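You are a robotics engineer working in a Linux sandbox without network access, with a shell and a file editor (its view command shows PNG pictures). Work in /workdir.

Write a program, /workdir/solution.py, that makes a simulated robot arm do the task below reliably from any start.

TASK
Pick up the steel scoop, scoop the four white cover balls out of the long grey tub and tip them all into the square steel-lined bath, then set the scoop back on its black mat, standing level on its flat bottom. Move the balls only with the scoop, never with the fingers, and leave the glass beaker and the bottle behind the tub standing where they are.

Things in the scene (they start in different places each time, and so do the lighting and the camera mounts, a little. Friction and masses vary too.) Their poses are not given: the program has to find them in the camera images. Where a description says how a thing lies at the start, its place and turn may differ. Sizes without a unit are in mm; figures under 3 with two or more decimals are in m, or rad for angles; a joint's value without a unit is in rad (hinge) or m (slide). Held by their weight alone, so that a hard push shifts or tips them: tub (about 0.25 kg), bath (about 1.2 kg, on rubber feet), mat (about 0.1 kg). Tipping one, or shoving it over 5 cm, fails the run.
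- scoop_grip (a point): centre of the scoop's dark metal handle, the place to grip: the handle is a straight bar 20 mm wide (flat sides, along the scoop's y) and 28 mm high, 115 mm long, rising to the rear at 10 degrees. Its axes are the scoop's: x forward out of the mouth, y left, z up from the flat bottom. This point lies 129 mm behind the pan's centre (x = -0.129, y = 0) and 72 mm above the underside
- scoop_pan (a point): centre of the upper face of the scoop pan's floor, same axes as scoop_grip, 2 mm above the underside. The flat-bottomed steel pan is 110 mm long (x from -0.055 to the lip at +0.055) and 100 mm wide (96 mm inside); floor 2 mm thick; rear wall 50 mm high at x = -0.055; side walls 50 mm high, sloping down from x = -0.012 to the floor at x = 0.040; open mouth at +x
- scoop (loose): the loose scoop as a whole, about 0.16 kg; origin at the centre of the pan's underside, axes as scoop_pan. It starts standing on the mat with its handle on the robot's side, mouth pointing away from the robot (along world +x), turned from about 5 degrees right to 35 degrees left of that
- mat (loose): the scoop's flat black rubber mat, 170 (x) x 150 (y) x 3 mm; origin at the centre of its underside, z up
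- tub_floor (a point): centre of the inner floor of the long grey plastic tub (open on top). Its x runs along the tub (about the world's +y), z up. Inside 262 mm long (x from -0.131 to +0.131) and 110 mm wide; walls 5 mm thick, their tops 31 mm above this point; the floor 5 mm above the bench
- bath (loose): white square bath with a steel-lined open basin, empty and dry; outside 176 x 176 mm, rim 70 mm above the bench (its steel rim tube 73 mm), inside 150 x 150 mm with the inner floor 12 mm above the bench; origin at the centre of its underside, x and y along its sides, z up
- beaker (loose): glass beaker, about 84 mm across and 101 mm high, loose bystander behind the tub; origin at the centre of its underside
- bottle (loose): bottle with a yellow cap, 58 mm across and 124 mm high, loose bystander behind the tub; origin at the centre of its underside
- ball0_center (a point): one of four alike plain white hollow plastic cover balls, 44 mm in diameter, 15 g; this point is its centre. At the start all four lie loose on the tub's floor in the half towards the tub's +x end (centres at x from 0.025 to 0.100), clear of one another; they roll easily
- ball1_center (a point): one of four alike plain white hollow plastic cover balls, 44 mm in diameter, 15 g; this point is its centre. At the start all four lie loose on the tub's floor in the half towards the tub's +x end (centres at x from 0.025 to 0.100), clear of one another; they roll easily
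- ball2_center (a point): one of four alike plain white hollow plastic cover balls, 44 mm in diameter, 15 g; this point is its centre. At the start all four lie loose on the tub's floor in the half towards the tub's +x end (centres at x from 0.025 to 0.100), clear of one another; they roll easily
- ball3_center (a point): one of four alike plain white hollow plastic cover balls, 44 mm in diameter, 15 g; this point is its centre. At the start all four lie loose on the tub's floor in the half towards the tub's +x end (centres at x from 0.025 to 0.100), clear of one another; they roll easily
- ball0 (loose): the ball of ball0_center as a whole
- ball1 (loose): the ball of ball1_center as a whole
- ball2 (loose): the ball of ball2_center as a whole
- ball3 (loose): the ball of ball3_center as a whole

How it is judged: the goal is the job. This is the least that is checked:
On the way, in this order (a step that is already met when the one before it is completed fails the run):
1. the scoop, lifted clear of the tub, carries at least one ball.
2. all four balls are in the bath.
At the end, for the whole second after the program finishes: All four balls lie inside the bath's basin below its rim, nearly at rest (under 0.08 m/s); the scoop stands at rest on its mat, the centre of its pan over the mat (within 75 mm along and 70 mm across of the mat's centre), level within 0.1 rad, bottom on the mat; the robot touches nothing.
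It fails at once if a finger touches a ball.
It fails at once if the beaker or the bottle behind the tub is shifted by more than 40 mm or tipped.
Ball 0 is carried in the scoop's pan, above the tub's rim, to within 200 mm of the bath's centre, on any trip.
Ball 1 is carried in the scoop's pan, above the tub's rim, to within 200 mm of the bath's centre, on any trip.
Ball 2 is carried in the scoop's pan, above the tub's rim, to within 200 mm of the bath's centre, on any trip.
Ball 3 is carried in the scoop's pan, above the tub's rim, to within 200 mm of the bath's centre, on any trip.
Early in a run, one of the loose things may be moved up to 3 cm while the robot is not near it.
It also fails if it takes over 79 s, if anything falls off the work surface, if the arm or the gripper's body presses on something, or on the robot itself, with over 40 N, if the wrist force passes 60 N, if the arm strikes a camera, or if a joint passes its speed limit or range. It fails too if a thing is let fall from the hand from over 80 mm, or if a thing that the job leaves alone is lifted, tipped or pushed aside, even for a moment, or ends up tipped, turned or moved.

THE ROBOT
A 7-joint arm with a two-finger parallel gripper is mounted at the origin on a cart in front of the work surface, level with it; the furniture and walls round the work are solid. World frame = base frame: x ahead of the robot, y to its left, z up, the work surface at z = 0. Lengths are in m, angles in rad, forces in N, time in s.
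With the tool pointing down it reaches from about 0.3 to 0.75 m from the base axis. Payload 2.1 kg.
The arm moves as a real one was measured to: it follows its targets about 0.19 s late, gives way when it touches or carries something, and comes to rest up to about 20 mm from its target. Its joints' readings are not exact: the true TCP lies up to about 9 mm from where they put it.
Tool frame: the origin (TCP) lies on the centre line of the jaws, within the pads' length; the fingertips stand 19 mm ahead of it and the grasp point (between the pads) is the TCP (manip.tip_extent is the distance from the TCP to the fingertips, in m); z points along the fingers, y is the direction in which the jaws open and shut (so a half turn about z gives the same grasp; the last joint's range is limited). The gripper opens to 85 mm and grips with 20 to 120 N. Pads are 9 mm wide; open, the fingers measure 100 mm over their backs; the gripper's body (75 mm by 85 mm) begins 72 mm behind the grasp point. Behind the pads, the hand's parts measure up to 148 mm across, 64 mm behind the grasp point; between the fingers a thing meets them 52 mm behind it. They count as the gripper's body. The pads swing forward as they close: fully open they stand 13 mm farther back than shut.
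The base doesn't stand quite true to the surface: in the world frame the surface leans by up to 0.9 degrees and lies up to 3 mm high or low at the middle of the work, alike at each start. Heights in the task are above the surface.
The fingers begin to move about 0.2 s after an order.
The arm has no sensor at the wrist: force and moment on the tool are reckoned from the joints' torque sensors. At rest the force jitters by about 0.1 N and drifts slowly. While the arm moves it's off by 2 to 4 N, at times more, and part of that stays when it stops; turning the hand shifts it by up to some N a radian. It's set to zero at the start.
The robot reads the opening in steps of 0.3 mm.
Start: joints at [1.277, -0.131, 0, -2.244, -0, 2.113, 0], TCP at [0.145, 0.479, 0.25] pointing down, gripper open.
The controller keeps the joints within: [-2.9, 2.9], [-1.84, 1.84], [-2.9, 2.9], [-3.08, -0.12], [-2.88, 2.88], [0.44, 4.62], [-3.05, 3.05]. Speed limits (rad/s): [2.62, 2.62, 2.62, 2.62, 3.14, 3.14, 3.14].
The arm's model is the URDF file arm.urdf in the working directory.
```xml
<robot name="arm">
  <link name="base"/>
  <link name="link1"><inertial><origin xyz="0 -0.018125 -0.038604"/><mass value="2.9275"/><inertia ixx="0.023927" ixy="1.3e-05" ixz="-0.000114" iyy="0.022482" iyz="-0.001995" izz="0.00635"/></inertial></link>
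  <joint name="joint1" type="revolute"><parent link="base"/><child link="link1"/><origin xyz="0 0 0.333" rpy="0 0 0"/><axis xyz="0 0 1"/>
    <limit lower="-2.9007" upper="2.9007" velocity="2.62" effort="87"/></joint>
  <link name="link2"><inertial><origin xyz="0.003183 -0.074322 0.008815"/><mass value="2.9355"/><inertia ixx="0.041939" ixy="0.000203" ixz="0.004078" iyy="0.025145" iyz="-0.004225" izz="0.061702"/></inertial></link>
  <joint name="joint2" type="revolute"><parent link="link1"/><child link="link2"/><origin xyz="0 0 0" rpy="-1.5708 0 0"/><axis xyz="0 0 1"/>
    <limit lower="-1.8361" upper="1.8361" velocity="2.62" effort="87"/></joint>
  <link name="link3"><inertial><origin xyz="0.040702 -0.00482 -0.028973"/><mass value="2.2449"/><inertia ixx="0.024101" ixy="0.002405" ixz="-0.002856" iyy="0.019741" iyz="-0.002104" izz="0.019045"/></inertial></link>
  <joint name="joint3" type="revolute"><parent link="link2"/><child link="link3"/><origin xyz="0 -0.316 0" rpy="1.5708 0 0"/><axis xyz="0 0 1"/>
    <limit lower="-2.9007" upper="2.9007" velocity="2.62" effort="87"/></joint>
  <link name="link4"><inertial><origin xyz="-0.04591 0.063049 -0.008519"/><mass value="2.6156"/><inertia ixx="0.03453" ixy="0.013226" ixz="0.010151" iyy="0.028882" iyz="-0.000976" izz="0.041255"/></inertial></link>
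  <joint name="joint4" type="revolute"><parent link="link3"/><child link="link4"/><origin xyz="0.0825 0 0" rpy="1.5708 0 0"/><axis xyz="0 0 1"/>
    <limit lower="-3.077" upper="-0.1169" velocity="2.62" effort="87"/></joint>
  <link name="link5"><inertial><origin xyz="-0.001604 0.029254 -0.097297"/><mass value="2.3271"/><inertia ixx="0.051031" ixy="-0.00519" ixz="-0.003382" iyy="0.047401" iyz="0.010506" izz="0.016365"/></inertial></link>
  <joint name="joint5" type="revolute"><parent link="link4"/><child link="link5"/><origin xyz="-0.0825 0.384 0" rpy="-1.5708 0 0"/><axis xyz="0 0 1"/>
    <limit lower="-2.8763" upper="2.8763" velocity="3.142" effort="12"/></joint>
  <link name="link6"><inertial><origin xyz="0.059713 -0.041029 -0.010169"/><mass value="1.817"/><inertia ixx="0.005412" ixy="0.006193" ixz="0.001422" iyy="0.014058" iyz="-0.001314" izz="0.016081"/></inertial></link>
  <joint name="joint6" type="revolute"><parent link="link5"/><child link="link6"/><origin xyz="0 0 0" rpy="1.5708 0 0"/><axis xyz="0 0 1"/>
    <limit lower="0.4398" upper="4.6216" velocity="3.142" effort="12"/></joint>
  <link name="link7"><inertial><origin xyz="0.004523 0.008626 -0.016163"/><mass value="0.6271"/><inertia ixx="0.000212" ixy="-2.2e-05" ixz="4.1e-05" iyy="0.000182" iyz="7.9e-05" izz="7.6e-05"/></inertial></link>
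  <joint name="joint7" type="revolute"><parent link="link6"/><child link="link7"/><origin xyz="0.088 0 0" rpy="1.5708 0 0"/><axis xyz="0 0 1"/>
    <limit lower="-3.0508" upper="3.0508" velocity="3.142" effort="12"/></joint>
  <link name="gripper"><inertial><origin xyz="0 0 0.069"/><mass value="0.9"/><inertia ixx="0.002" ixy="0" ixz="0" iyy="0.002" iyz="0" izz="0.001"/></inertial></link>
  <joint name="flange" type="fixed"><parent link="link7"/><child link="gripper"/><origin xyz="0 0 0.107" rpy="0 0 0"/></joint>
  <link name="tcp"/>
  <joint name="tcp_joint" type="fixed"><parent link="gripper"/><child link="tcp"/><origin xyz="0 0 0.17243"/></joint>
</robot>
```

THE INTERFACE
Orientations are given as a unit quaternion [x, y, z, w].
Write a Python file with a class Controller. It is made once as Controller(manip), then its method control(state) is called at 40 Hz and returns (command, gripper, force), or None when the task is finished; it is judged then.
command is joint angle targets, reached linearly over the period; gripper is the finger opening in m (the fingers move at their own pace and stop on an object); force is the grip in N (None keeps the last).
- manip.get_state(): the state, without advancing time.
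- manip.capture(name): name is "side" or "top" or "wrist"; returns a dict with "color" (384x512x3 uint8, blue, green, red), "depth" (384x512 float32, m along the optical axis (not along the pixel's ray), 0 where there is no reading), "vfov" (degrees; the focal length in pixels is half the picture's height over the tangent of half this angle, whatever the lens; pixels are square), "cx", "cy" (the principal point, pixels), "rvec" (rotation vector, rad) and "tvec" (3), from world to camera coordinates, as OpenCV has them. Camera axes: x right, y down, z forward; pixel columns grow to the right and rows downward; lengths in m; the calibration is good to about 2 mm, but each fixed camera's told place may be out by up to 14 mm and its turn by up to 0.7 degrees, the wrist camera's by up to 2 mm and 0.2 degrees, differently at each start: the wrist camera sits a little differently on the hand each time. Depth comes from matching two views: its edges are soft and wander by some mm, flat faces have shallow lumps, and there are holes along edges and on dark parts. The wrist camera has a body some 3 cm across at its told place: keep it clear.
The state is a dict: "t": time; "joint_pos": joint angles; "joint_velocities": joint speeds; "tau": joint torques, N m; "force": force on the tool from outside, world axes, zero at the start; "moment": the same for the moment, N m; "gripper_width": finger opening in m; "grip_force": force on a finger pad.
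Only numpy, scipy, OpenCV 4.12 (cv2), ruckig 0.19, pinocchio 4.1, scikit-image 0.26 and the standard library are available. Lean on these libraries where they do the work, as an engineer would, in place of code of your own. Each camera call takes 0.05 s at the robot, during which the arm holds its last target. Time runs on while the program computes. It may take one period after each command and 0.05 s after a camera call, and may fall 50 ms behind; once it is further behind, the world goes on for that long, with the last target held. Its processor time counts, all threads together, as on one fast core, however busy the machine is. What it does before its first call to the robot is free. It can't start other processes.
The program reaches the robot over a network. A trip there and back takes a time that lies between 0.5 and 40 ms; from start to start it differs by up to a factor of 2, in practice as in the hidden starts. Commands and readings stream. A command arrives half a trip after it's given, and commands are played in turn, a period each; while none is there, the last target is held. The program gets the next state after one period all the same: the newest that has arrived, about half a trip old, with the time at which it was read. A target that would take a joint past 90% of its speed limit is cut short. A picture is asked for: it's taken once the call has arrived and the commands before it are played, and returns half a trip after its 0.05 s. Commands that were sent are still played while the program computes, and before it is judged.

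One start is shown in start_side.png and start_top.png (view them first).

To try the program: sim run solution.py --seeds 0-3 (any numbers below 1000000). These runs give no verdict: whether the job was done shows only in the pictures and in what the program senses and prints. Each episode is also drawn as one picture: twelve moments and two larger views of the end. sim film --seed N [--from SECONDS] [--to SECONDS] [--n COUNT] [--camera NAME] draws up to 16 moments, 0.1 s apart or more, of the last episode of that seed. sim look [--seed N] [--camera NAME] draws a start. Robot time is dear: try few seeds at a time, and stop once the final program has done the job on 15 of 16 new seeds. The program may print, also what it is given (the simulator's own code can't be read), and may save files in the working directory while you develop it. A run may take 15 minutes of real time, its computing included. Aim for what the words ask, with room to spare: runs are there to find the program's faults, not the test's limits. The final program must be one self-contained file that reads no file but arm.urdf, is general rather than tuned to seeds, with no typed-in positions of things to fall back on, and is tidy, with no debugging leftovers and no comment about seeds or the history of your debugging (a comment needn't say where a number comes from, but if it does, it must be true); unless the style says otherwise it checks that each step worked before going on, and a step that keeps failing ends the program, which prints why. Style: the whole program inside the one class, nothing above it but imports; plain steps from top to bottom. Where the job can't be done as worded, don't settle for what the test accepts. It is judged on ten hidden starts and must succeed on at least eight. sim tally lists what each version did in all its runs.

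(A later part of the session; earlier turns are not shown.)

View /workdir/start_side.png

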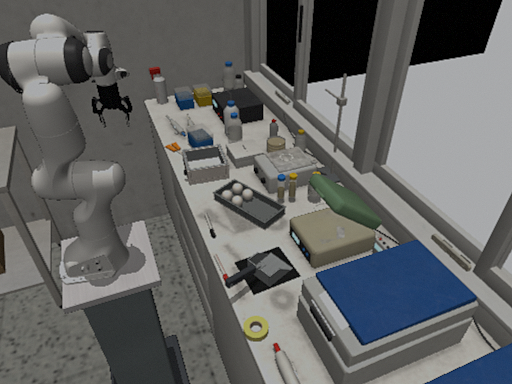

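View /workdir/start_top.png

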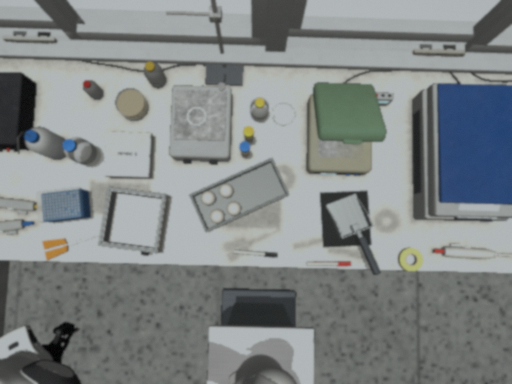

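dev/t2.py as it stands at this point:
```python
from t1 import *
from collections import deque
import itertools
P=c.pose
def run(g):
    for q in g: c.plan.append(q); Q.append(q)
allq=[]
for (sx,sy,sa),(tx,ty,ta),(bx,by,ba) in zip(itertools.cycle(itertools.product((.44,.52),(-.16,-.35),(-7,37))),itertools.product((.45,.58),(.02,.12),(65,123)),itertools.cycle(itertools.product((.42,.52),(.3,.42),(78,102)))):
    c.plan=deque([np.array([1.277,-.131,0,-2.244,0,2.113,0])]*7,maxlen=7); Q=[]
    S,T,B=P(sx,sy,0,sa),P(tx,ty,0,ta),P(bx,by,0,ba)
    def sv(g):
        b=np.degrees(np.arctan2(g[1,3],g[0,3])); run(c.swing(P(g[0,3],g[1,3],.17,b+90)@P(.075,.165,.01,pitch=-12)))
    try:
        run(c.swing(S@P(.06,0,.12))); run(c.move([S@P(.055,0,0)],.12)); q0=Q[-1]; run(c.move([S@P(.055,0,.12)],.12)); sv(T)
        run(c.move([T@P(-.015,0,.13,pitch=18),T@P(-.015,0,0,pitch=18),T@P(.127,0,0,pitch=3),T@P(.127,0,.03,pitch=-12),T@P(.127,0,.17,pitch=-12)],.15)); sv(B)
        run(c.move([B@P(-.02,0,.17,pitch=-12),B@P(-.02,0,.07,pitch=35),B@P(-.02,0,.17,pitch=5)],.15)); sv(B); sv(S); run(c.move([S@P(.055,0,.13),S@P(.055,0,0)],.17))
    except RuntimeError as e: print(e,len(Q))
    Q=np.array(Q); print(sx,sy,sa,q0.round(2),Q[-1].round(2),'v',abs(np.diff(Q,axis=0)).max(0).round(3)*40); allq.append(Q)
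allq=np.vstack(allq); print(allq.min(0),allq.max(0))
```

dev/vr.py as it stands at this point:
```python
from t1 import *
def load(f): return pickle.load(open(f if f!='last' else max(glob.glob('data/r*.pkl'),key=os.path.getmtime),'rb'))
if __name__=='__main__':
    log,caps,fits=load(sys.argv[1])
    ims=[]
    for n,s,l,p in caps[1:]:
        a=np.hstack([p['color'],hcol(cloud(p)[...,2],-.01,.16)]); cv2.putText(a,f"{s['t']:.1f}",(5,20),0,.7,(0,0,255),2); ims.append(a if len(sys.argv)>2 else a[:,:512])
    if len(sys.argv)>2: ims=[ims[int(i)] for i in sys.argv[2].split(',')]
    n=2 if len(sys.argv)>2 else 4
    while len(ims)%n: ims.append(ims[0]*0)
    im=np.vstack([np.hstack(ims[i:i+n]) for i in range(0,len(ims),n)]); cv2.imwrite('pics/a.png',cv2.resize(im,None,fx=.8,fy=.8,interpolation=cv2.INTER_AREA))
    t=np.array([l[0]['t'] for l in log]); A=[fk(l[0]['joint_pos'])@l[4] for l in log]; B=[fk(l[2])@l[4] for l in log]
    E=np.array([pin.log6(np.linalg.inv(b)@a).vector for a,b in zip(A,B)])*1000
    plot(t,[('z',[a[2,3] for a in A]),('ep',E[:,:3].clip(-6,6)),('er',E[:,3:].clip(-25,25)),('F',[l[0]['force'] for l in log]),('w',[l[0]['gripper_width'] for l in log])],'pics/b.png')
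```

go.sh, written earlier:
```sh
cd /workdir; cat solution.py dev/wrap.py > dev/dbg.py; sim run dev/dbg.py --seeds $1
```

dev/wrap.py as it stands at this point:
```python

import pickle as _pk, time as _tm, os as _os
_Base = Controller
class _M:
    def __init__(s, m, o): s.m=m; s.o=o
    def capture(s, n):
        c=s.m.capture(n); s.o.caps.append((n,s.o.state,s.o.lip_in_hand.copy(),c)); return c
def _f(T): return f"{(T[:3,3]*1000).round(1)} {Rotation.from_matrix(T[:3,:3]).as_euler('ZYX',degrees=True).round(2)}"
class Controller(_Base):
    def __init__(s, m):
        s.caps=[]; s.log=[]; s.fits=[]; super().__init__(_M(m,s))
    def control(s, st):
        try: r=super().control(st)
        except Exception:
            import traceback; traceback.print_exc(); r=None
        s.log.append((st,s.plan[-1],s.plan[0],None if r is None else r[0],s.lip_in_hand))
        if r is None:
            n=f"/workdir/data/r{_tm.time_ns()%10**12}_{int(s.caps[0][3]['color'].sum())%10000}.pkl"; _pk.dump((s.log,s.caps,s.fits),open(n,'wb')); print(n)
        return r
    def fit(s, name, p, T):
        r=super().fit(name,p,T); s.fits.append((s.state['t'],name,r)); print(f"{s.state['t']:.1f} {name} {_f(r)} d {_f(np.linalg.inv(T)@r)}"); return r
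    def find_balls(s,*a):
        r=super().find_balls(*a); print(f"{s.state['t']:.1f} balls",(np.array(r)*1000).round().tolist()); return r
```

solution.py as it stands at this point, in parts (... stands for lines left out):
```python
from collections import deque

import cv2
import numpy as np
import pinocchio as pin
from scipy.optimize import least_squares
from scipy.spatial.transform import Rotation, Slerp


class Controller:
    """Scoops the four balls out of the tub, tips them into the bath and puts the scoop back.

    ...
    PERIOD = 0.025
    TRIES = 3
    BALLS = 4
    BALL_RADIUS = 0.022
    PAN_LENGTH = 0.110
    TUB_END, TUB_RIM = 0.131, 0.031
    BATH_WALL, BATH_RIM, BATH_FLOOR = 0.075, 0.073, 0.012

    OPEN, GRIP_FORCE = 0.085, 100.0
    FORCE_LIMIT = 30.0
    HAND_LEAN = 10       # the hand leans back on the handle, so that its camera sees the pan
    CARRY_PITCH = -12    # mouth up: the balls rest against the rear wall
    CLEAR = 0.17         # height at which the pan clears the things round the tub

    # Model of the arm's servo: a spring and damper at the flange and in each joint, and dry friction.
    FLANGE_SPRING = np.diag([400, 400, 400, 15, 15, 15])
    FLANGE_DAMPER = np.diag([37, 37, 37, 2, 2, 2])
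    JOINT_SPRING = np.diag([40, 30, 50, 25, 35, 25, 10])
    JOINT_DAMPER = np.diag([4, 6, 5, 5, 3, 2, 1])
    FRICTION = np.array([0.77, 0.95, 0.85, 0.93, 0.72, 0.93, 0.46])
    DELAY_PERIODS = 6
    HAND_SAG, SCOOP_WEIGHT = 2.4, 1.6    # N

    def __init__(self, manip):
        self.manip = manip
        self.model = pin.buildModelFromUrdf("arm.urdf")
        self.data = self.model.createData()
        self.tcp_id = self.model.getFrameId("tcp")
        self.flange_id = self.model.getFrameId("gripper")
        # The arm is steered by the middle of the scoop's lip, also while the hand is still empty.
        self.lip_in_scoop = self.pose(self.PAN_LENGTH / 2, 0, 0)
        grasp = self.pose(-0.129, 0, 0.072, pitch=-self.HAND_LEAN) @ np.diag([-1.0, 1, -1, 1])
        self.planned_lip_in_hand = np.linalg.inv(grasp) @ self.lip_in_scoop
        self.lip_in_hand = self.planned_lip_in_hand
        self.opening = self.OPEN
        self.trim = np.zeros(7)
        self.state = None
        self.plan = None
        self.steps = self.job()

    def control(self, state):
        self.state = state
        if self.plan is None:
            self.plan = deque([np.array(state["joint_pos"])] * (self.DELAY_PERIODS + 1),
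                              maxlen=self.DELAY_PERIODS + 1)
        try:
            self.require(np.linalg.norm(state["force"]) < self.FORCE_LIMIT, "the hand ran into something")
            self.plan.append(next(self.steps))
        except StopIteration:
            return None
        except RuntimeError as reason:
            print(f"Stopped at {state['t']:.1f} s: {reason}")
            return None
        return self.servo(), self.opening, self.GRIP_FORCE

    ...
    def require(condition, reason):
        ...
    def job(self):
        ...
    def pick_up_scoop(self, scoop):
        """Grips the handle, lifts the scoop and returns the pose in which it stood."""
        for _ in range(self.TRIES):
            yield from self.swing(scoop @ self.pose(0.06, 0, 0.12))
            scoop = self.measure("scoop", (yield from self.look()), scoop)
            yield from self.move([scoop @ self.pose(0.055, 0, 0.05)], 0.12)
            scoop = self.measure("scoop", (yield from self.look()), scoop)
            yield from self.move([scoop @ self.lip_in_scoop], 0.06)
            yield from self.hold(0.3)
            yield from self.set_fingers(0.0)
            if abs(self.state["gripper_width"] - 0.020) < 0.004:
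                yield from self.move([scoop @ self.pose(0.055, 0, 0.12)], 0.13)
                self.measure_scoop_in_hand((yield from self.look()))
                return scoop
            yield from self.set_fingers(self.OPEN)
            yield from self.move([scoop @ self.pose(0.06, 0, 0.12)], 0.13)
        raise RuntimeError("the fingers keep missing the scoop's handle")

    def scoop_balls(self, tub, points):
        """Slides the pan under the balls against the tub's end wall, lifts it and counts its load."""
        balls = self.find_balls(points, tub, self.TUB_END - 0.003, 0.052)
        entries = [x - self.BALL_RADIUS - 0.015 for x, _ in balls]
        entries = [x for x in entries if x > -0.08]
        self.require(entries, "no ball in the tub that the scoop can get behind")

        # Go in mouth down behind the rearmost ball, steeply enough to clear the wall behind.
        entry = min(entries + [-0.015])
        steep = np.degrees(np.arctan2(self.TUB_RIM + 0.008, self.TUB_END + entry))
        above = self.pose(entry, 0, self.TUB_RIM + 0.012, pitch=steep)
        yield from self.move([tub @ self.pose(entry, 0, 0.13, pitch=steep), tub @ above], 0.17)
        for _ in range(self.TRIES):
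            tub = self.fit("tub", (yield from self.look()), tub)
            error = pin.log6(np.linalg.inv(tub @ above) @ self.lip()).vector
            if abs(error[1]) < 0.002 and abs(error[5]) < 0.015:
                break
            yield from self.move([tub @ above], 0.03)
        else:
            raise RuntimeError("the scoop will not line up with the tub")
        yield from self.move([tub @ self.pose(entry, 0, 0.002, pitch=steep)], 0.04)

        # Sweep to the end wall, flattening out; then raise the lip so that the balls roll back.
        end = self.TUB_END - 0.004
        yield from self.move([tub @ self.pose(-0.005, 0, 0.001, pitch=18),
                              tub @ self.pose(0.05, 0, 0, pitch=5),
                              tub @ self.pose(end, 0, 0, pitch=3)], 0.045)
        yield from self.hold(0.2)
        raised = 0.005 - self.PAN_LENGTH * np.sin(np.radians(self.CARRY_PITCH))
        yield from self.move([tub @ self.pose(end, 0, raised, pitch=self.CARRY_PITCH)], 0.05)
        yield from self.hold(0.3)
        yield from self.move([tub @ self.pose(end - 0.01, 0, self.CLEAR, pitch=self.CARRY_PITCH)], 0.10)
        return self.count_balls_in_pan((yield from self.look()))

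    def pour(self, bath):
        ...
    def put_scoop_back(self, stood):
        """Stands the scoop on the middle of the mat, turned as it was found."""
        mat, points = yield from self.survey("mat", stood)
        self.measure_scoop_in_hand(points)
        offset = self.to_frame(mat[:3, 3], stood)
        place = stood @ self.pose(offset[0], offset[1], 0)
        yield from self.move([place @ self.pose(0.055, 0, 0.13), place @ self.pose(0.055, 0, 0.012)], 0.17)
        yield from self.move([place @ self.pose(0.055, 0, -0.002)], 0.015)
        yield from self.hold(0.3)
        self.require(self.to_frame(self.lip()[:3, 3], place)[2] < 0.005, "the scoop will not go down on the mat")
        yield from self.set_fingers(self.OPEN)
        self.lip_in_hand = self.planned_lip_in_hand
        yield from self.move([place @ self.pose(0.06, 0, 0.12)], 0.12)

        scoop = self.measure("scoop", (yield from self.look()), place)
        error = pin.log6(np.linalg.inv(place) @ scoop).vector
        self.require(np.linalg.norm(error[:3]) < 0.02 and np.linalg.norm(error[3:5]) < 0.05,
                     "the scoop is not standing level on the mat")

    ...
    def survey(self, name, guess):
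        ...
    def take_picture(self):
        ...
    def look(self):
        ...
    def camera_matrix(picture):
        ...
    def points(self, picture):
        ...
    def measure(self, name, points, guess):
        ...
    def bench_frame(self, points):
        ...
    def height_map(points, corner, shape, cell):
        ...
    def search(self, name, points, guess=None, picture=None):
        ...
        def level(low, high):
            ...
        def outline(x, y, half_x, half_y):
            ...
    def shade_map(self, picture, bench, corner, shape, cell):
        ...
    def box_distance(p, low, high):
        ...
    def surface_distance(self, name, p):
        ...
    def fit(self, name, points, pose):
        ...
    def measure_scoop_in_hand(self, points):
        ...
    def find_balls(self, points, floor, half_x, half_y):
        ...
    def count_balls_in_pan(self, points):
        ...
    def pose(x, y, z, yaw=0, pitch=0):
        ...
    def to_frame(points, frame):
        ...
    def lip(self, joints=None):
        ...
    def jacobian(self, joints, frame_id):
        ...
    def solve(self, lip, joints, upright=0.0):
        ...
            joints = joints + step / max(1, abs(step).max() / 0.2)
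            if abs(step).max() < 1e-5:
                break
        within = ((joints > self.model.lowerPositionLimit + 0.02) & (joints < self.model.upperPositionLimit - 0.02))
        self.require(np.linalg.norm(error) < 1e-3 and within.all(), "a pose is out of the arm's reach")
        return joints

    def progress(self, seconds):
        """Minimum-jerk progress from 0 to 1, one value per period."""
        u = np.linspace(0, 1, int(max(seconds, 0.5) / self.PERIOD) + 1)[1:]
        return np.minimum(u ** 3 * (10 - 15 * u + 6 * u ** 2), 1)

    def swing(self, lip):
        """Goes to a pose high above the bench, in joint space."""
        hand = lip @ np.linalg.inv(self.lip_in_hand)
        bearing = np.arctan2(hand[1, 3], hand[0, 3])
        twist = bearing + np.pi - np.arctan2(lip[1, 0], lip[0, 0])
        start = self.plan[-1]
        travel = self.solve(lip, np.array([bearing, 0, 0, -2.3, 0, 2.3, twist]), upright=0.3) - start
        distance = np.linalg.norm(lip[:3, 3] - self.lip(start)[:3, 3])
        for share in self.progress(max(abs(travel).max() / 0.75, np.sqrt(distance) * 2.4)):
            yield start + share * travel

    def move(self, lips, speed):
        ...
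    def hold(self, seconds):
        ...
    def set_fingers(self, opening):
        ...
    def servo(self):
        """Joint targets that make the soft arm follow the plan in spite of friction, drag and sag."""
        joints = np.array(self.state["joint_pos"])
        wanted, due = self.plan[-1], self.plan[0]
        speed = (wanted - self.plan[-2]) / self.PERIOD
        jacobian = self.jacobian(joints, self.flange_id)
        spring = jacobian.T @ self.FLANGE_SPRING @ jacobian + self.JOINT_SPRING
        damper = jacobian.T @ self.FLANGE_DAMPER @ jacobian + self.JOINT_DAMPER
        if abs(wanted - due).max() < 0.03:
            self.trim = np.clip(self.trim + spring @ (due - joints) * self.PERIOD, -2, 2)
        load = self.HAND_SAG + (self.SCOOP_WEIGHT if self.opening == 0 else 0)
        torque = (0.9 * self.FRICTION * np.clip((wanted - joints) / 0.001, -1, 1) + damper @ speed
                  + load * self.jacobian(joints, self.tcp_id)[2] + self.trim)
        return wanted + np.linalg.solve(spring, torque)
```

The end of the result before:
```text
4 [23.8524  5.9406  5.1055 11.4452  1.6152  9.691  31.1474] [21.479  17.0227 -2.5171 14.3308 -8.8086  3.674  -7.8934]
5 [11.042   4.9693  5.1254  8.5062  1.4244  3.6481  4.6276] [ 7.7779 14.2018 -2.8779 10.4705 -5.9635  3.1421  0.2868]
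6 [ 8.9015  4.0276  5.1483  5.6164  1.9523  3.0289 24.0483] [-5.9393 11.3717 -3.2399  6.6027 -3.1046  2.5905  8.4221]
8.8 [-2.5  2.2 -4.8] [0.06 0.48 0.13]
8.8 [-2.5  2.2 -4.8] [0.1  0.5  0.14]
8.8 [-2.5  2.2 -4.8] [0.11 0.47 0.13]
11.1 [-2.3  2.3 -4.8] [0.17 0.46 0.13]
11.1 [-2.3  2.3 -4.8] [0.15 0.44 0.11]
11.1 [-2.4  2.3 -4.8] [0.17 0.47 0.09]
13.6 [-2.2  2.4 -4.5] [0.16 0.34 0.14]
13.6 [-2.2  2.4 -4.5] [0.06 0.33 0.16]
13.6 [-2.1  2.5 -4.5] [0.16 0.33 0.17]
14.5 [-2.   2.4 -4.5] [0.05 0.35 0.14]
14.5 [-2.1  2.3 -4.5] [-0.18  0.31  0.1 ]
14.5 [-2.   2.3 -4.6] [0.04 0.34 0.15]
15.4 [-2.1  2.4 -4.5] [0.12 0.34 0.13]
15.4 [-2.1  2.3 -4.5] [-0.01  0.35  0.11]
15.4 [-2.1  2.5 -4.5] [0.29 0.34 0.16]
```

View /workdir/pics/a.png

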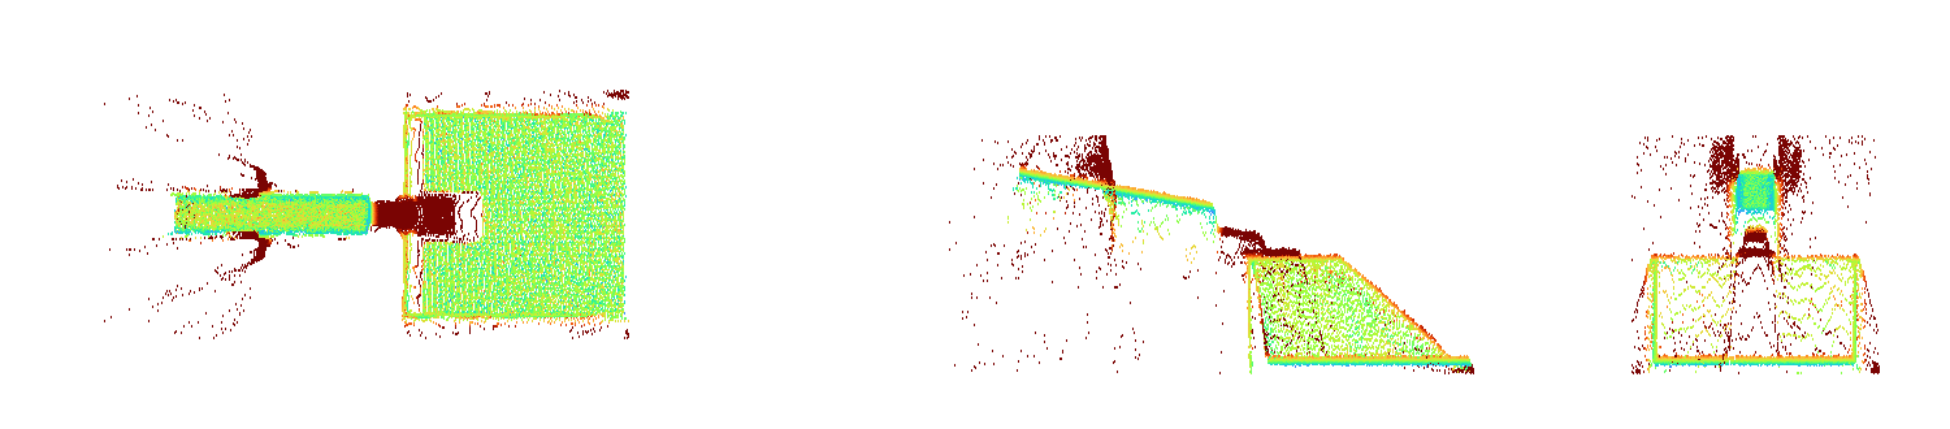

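```bash
cd /workdir; python - <<'E'
s=open('solution.py').read()
def rep(a,b):
    global s
    assert s.count(a)==1,(a,s.count(a)); s=s.replace(a,b)
def between(a,b,new):
    global s
    i=s.index(a); j=s.index(b,i) if b else len(s); s=s[:i]+new+s[j:]
rep("from scipy.optimize","from scipy.ndimage import gaussian_filter1d\nfrom scipy.optimize")
rep("    DELAY_PERIODS = 6\n","    ROTOR_INERTIA = np.array([0.2, 0.3, 0.1, 0.2, 0.02, 0.02, 0.02])\n    DELAY_PERIODS = 5\n")
rep("        self.data = self.model.createData()\n","        self.model.gravity = pin.Motion.Zero()    # the arm's own controller holds its weight\n        self.data = self.model.createData()\n")
rep('''            self.plan = deque([np.array(state["joint_pos"])] * (self.DELAY_PERIODS + 1),
                              maxlen=self.DELAY_PERIODS + 1)
''','''            length = self.DELAY_PERIODS + 2
            self.plan = deque([np.array(state["joint_pos"])] * length, maxlen=length)
''')
between("        # Go in mouth down","        # Sweep to the end","""        # Measure the tub again from just above, where the arm's errors are those of the sweep.
        yield from self.move([tub @ self.pose(0.08, 0, 0.15), tub @ self.pose(0.08, 0, 0.065, pitch=3)], 0.15)
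        tub = self.fit("tub", (yield from self.look()), tub)

        # Go in mouth down behind the rearmost ball, steeply enough to clear the wall behind.
        entry = min(entries + [-0.015])
        steep = np.degrees(np.arctan2(self.TUB_RIM + 0.008, self.TUB_END + entry))
        above = tub @ self.pose(entry, 0, 0.04, pitch=steep)
        yield from self.move([tub @ self.pose(entry, 0, 0.06, pitch=steep), above], 0.10)
        yield from self.settle()
        self.require(abs(self.to_frame(self.lip()[:3, 3], above)[1]) < 0.003, "the scoop will not line up with the tub")
        yield from self.move([tub @ self.pose(entry, 0, 0.002, pitch=steep)], 0.04)

""")
rep('''        yield from self.hold(0.3)
        return self.manip.capture("wrist")
''','''        yield from self.settle()
        picture = self.manip.capture("wrist")
        self.state = self.manip.get_state()
        return picture
''')
rep('''0.06)
            yield from self.hold(0.3)
''','''0.06)
            yield from self.settle()
''')
rep('''        yield from self.move([place @ self.pose(0.055, 0, 0.13), place @ self.pose(0.055, 0, 0.012)], 0.17)
''','''        yield from self.swing(place @ self.pose(0.055, 0, 0.13))
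        yield from self.move([place @ self.pose(0.055, 0, 0.012)], 0.12)
''')
between("    def progress(","    def swing(",'''    def follow(self, path, seconds):
        """Plays evenly spaced joint angles with minimum-jerk timing, slower if a joint would go too fast."""
        shares = np.linspace(0, 1, len(path))
        seconds = max(seconds, abs(np.diff(path, axis=0)).max() / shares[1] / self.MEAN_JOINT_SPEED, 0.5)
        u = np.clip(np.arange(-3 * self.PERIOD, seconds + 4 * self.PERIOD, self.PERIOD) / seconds, 0, 1)
        along = u ** 3 * (10 - 15 * u + 6 * u ** 2)
        timed = np.transpose([np.interp(along, shares, angles) for angles in np.transpose(path)])
        yield from gaussian_filter1d(timed, 2, axis=0, mode="nearest", radius=4)    # rounds the corners

''')
between("        start = self.plan[-1]\n        travel","    def hold(",'''        goal = self.solve(lip, np.array([bearing, 0, 0, -2.3, 0, 2.3, twist]), upright=0.3)
        distance = np.linalg.norm(lip[:3, 3] - self.lip(self.plan[-1])[:3, 3])
        yield from self.follow([self.plan[-1], goal], self.least_time(distance))

    def move(self, lips, speed):
        """Takes the lip through the poses in straight lines, at the given mean speed (m/s) at most."""
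        lips = np.array([self.lip(self.plan[-1])] + lips)
        turns = Rotation.from_matrix(lips[:, :3, :3])
        lengths = np.hypot(np.linalg.norm(np.diff(lips[:, :3, 3], axis=0), axis=1),
                           0.18 * (turns[:-1].inv() * turns[1:]).magnitude())
        knots = np.r_[0, np.cumsum(lengths + 1e-6)]
        along = np.linspace(0, knots[-1], int(knots[-1] / 0.005) + 2)[1:]
        places = np.transpose([np.interp(along, knots, axis) for axis in lips[:, :3, 3].T])
        path = [self.plan[-1]]
        for turn, place in zip(Slerp(knots, turns)(along).as_matrix(), places):
            path.append(self.solve(pin.SE3(turn, place).homogeneous, path[-1]))
        yield from self.follow(path, max(knots[-1] / speed, self.least_time(knots[-1])))

    def least_time(self, distance):
        """Time for a minimum-jerk move that keeps within the allowed acceleration."""
        return np.sqrt(5.77 * distance / self.ACCELERATION)

    def settle(self):
        """Waits until the lip is at rest where it should be."""
        yield from self.hold(0.1)
        for _ in range(30):
            before = self.lip()[:3, 3]
            yield from self.hold(0.1)
            now = self.lip()[:3, 3]
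            if np.linalg.norm(now - before) < 0.0004 and np.linalg.norm(now - self.lip(self.plan[-1])[:3, 3]) < 0.002:
                return
        raise RuntimeError("the arm does not reach its target")

''')
rep("    FORCE_LIMIT = 30.0\n","    FORCE_LIMIT = 30.0\n    MEAN_JOINT_SPEED, ACCELERATION = 0.85, 0.8\n")
between("        wanted, due =","        jacobian = self.jacobian(joints, self.flange_id)",'''        due, before, wanted, after = (self.plan[i] for i in (0, -3, -2, -1))
        speed = (after - before) / (2 * self.PERIOD)
        acceleration = (after - 2 * wanted + before) / self.PERIOD ** 2
        inertia = pin.rnea(self.model, self.data, wanted, speed, acceleration) + self.ROTOR_INERTIA * acceleration
''')
rep("+ damper @ speed\n","+ damper @ speed + inertia\n")
rep("friction, drag and sag","friction, drag, inertia and sag")
open('solution.py','w').write(s)
E
sed -i 's/s.log.append((st,s.plan\[-1\]/s.log.append((st,s.plan[-2]/' dev/wrap.py; (cd dev; python t2.py | cut -c1-20,100-); bash dev/go.sh 1; cd dev; python vr.py last
```

View /workdir/pics/a.png

View /workdir/pics/b.png

```text
0.44 -0.16 -7 [-0.361] v [1.28 1.08 1.   1.04 1.24 1.   1.6 ]
0.44 -0.16 37 [-0.6 7] v [1.6  0.8  0.72 0.92 1.36 1.   1.6 ]
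0.44 -0.35 -7 [-0.8 4] v [1.48 1.12 0.76 1.2  1.32 1.2  1.6 ]
0.44 -0.35 37 [-0.974] v [1.6  0.68 0.56 0.8  1.48 0.96 1.56]
0.52 -0.16 -7 [-0.311] v [1.04 0.8  0.72 0.96 1.44 1.04 1.6 ]
0.52 -0.16 37 [-0.556] v [1.6  0.84 0.4  1.12 1.56 1.12 1.56]
0.52 -0.35 -7 [-0.738] v [1.32 0.88 0.64 1.2  1.44 1.12 1.6 ]
0.52 -0.35 37 [-0.886] v [1.6  0.72 0.4  0.88 1.56 0.92 1.52]
[-1.1896 -0.844  -0. 2.9251  2.8511]
seed 1: ran (5.18 s, 0.78 s of it while the program computed)
  peaks (forces smoothed over 0.04 s; joint_speed as a share of its limit): {'wrist_N': 1.35, 'joint_speed': 0.52}
  printed:
    Traceback (most recent call last):
      File "/workdir/dev/dbg.py", line 514, in control
        try: r=super().control(st)
               ~~~~~~~~~~~~~~~^^^^
      File "/workdir/dev/dbg.py", line 68, in control
        self.plan.append(next(self.steps))
                         ~~~~^^^^^^^^^^^^
      File "/workdir/dev/dbg.py", line 87, in job
        scoop = yield from self.pick_up_scoop(scoop)
                ^^^^^^^^^^^^^^^^^^^^^^^^^^^^^^^^^^^^
      File "/workdir/dev/dbg.py", line 112, in pick_up_scoop
        scoop = self.measure("scoop", (yield from self.look()), scoop)
                                       ^^^^^^^^^^^^^^^^^^^^^^
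      File "/workdir/dev/dbg.py", line 219, in look
        return self.points((yield from self.take_picture()))
                            ^^^^^^^^^^^^^^^^^^^^^^^^^^^^^^
      File "/workdir/dev/dbg.py", line 215, in take_picture
        self.state = self.manip.get_state()
                     ^^^^^^^^^^^^^^^^^^^^
    AttributeError: '_M' object has no attribute 'get_state'
    /workdir/data/r263904080611_8604.pkl
seed 1 drawn, picture: /workdir/pics/film_13_1.png
1 run
```

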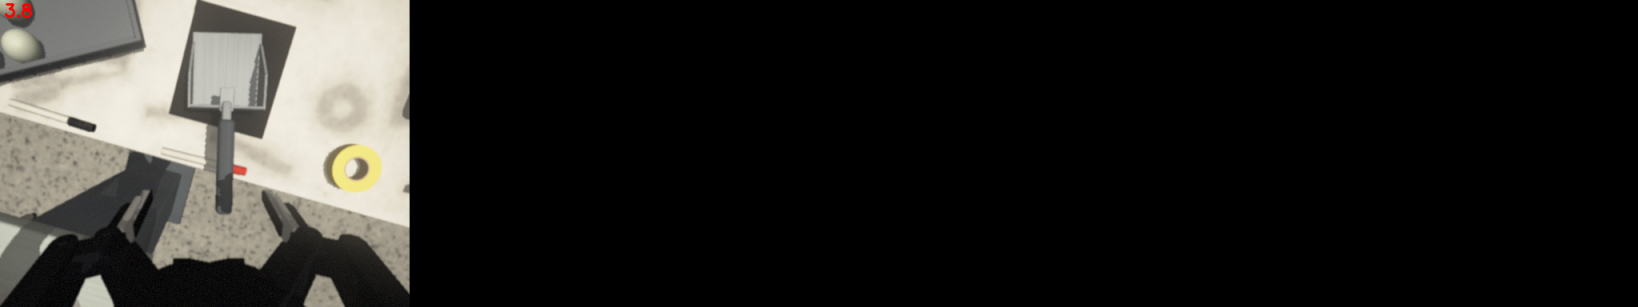

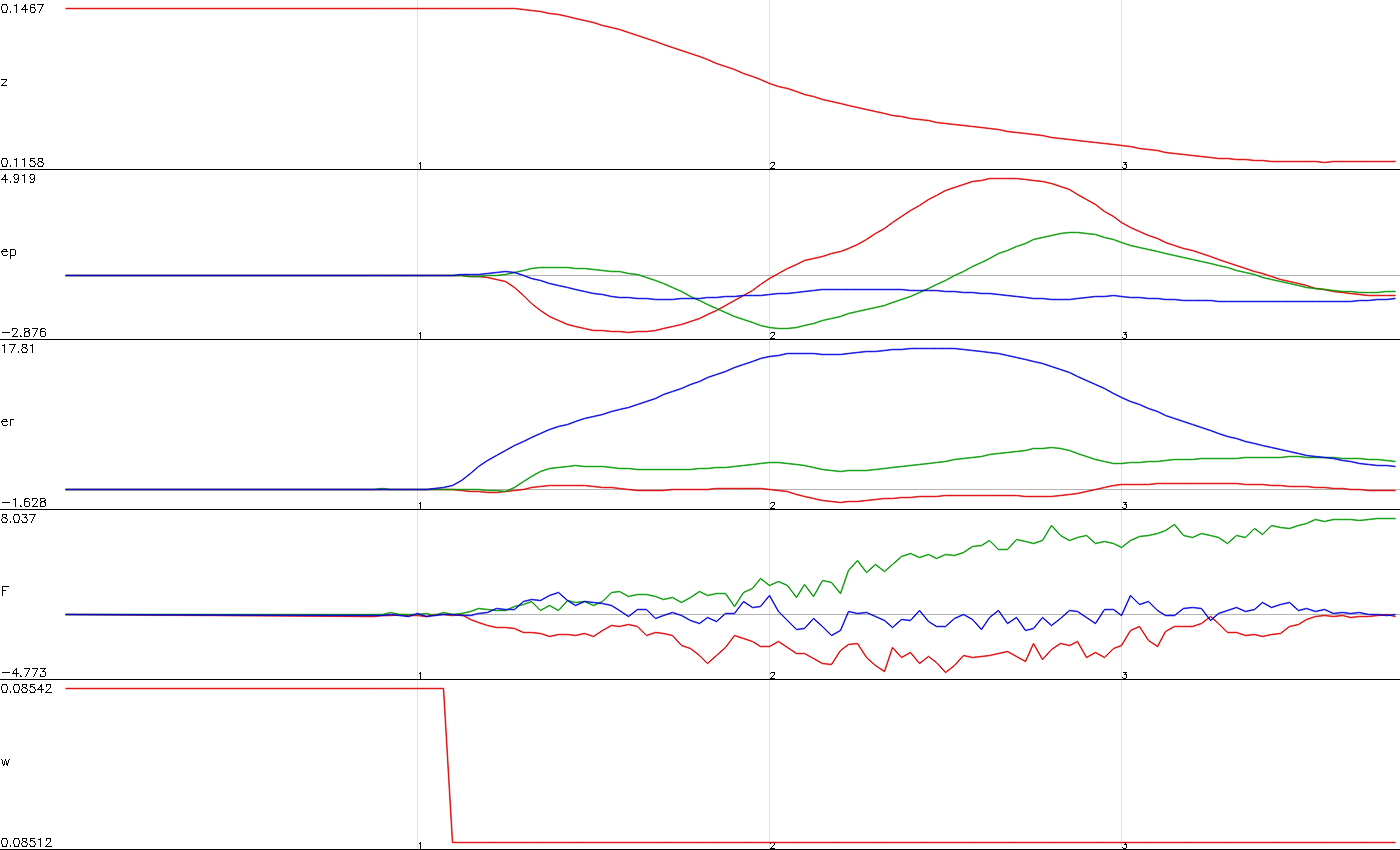

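```bash
cd /workdir; sed -i 's/^    def capture(s, n):/    def get_state(s): return s.m.get_state()\n&/' dev/wrap.py; bash dev/go.sh 1; cd dev; python vr.py last
```

View /workdir/pics/a.png

View /workdir/pics/b.png

```text
seed 1: ran (46.51 s, 2.58 s of it while the program computed)
  peaks (forces smoothed over 0.04 s; joint_speed as a share of its limit): {'wrist_N': 3.83, 'joint_speed': 0.52}
  printed:
    3.9 scoop [ 486.1 -202.9    4.4] [13.8   0.17 -1.21] d [-2.  -0.4 -1.1] [-1.19  0.45 -0.2 ]
    5.6 scoop [ 484.6 -201.6    4.4] [13.51  0.22 -1.08] d [-2.1 -2.4 -1.1] [-1.49  0.62 -0.01]
    9.8 scoop [ 486.2 -197.3  123.4] [13.24  0.36 -1.07] d [ 1.8  1.2 -0.6] [-0.37  0.08 -0.03]
    12.1 tub [4.798e+02 6.560e+01 2.000e-01] [117.25   1.25   0.6 ] d [-2.   5.9 -0.4] [-0.76 -0.06  0.05]
    12.1 balls [[27.0, -27.0], [27.0, 31.0], [90.0, -22.0], [92.0, 28.0]]
    14.5 tub [483.2  70.2   2.2] [117.55   1.25  -0.12] d [ 2.5 -5.2  2.2] [ 0.3   0.01 -0.73]
    24.9 balls [[-33.0, -26.0], [9.0, -19.0], [9.0, 24.0], [-31.0, 21.0]]
    The scoop carries 4 ball(s).
    26.6 bath [484.8 364.4  -3.9] [87.55  0.74 -0.84] d [ 2.4 -0.8  1. ] [-2.44 -0.23 -0.1 ]
    32.5 balls []
    35.4 bath [484.4 364.2  -5.1] [87.67  0.77 -0.68] d [-0.2  0.4  0.9] [ 3.67 -0.26 -0.  ]
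    35.4 balls [[-57.0, -49.0], [-54.0, -2.0], [-9.0, -2.0], [-57.0, 48.0]]
    The bath holds 4 ball(s).
    37.9 scoop [ 340.2 -120.9  163.8] [ 6.735e+01 -1.022e+01  5.000e-02] d [-2.5  0.6 -4.4] [0.1  1.85 0.11]
    44.9 scoop [ 479.4 -216.     4.3] [13.56  0.28 -1.25] d [-0.8  1.6 -1. ] [ 1.07  0.5  -0.25]
    Done at 44.9 s.
    /workdir/data/r319253131020_8604.pkl
seed 1 drawn, picture: /workdir/pics/film_14_1.png
1 run
```

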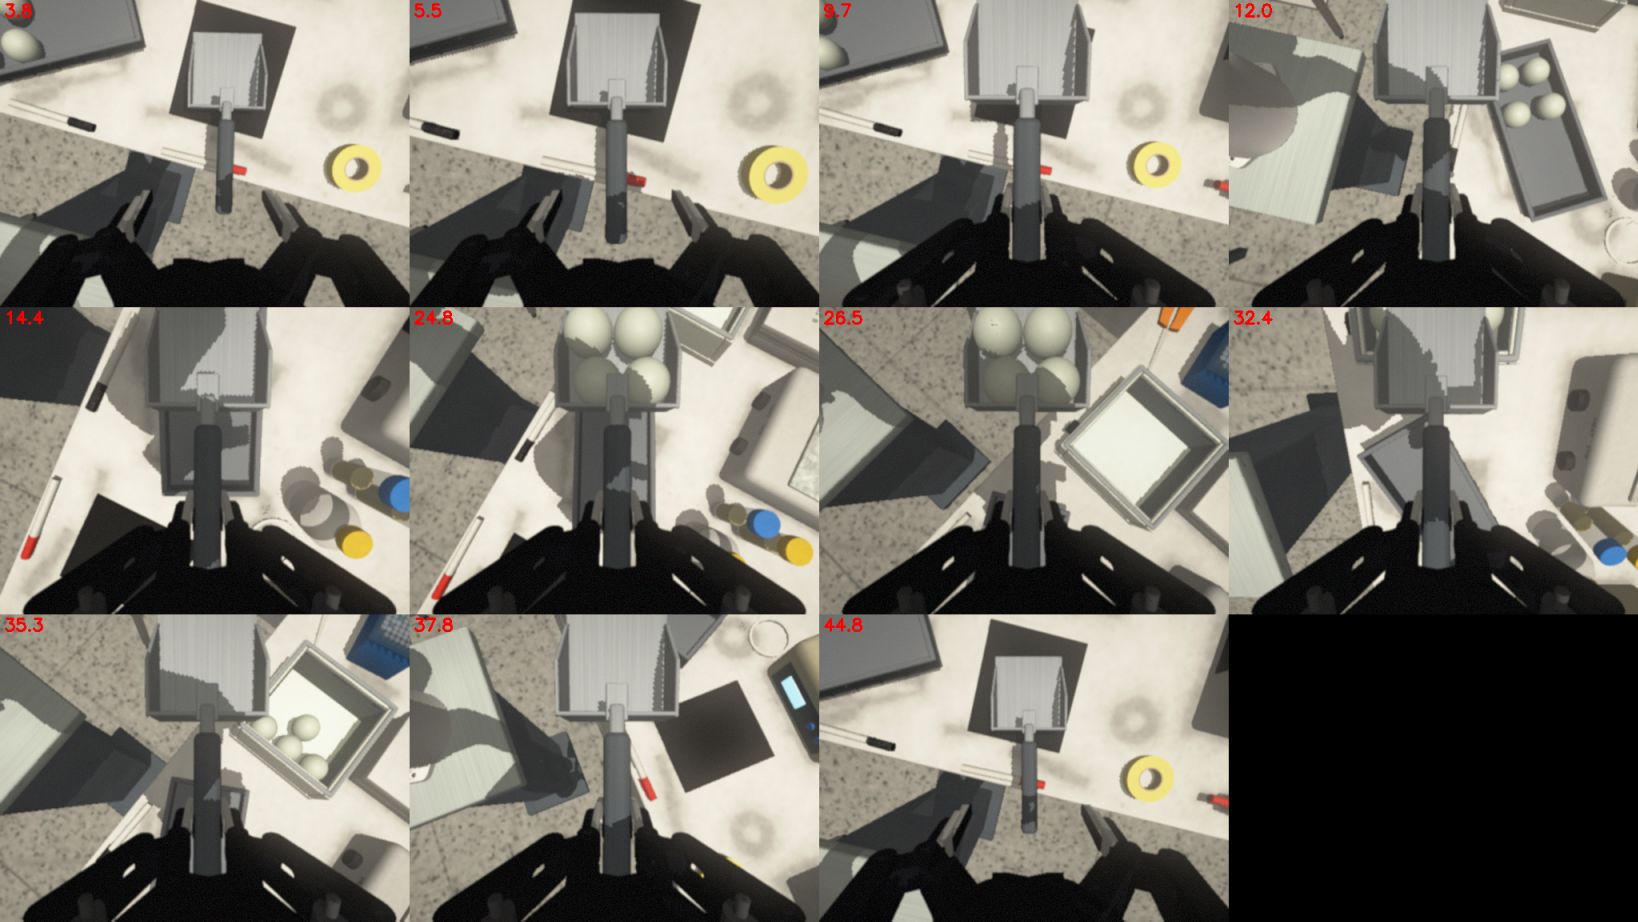

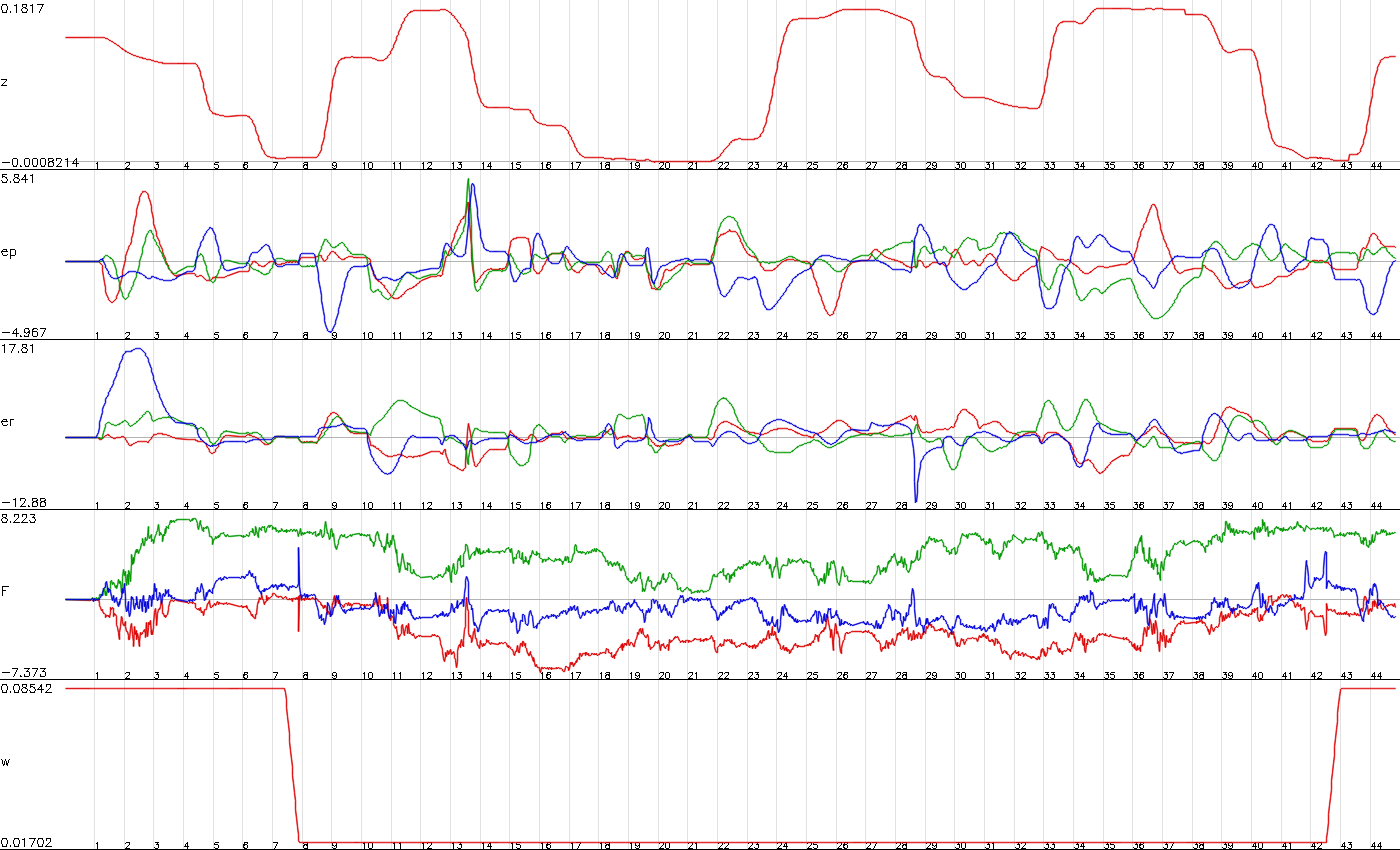

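```bash
cd /workdir/dev; cat > t5.py <<'E'
from vr import *
X=np.eye(4); X[:3,:3]=Rotation.from_matrix([[0.0009,0.9575,0.2884],[-1.,0.001,0.0001],[-0.0002,-0.2884,0.9575]]).as_matrix(); X[:3,3]=[-0.082,0.0034,-0.1515]
for f in sys.argv[1:]:
  log,caps,fits=load(f); print(f); rel=np.eye(4); out=[]
  for n,s,l,p in caps[3:]:
    if s['gripper_width']>.05: continue
    R,tt,_=cam(p); Tc=np.eye(4); Tc[:3,:3]=R.T; Tc[:3,3]=-R.T@tt
    S0=Tc@np.linalg.inv(X)@c.planned_lip_in_hand@np.linalg.inv(c.lip_in_scoop)
    try:
        S=c.fit('scoop',c.points(p),S0@rel); rel=np.linalg.inv(S0)@S; out.append(f"{s['t']:.0f}s {np.degrees(pin.log3(rel[:3,:3])[1]):.2f}")
    except RuntimeError as e: out.append('x')
  print('  pitch in hand',out)
  tt,_,T=[x for x in fits if x[1]=='tub'][1]
  p=[x for x in caps if x[1]['t']>tt+1][0][3]
  try: print('  tub shift',ff(np.linalg.inv(T)@c.fit('tub',c.points(p),c.fit('tub',c.points(p),T))))
  except RuntimeError as e: print(e)
E
python t5.py last; sim film --seed 1 --from 17 --to 24 --n 12; sim film --seed 1 --from 29.5 --to 33 --n 12 --camera side
```

```text
last
  pitch in hand ['10s 0.06', '12s 0.07', '14s 0.05', '25s -0.04', '27s -0.05', '32s 1.89', '35s 1.96', '38s 1.95']
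  tub shift [-21.3   2.3  -1.4] [-0.16  0.2   0.4 ]
picture: /workdir/dev/pics/part_0_1.png
picture: /workdir/dev/pics/part_1_1.png
```

View /workdir/dev/pics/part_0_1.png

View /workdir/dev/pics/part_1_1.png

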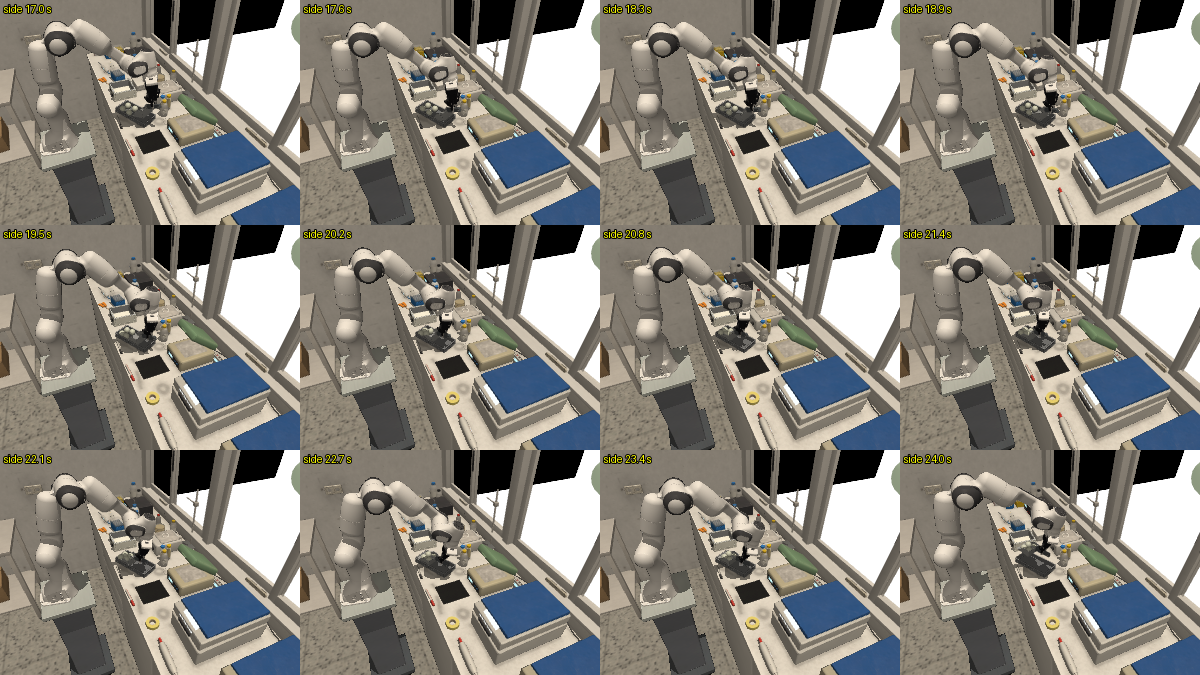

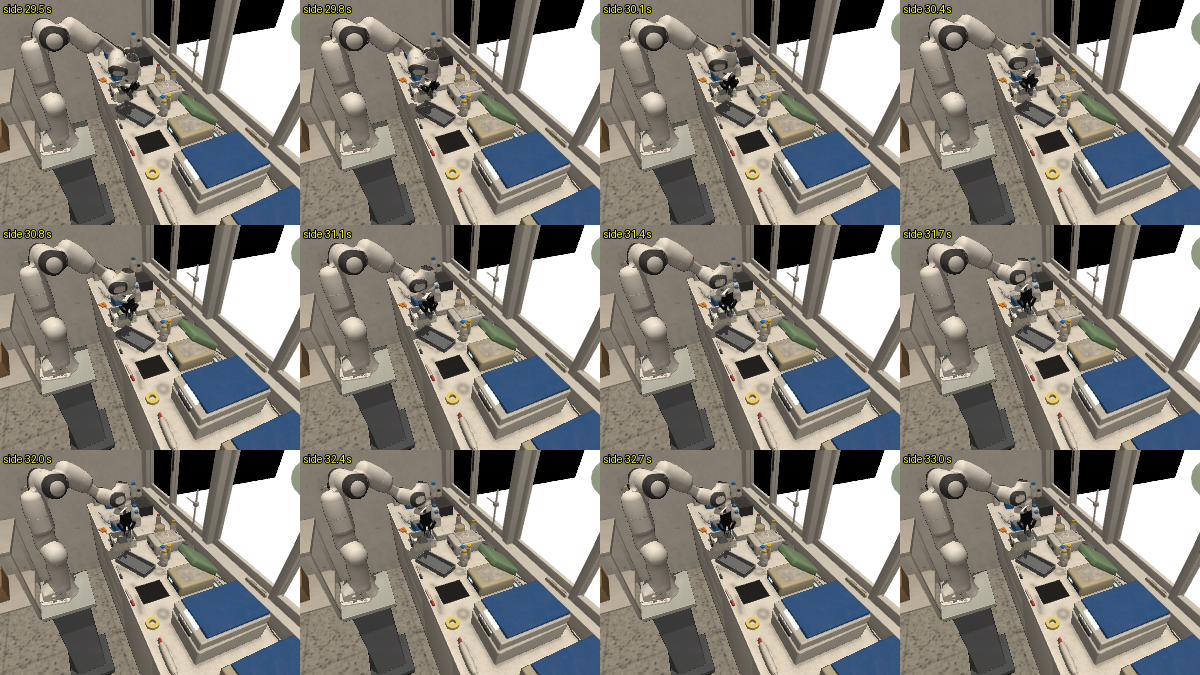

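```bash
cd /workdir; sim film --seed 1 --from 27.6 --to 32.1 --n 16 --camera wrist; cd dev; cat > t6.py <<'E'
from vr import *
log,caps,fits=load('last'); a,b=map(float,sys.argv[1:3])
log=[l for l in log if a<l[0]['t']<b]
t=np.array([l[0]['t'] for l in log]); A=np.array([fk(l[0]['joint_pos'])@l[4] for l in log])
acc=np.gradient(np.gradient(A[:,:3,3],t,axis=0),t,axis=0)
plot(t,[('z',A[:,2,3]),('pitch',-np.degrees(np.arcsin(A[:,2,0]))),('acc',acc),('F',[l[0]['force'] for l in log]),('M',[l[0]['moment'] for l in log]),('grip',[l[0]['grip_force'] for l in log]),('w',[l[0]['gripper_width'] for l in log])],'pics/b.png',h=130)
E
python t6.py 22 36
```

View /workdir/pics/b.png

```text
picture: /workdir/pics/part_0_1.png
```

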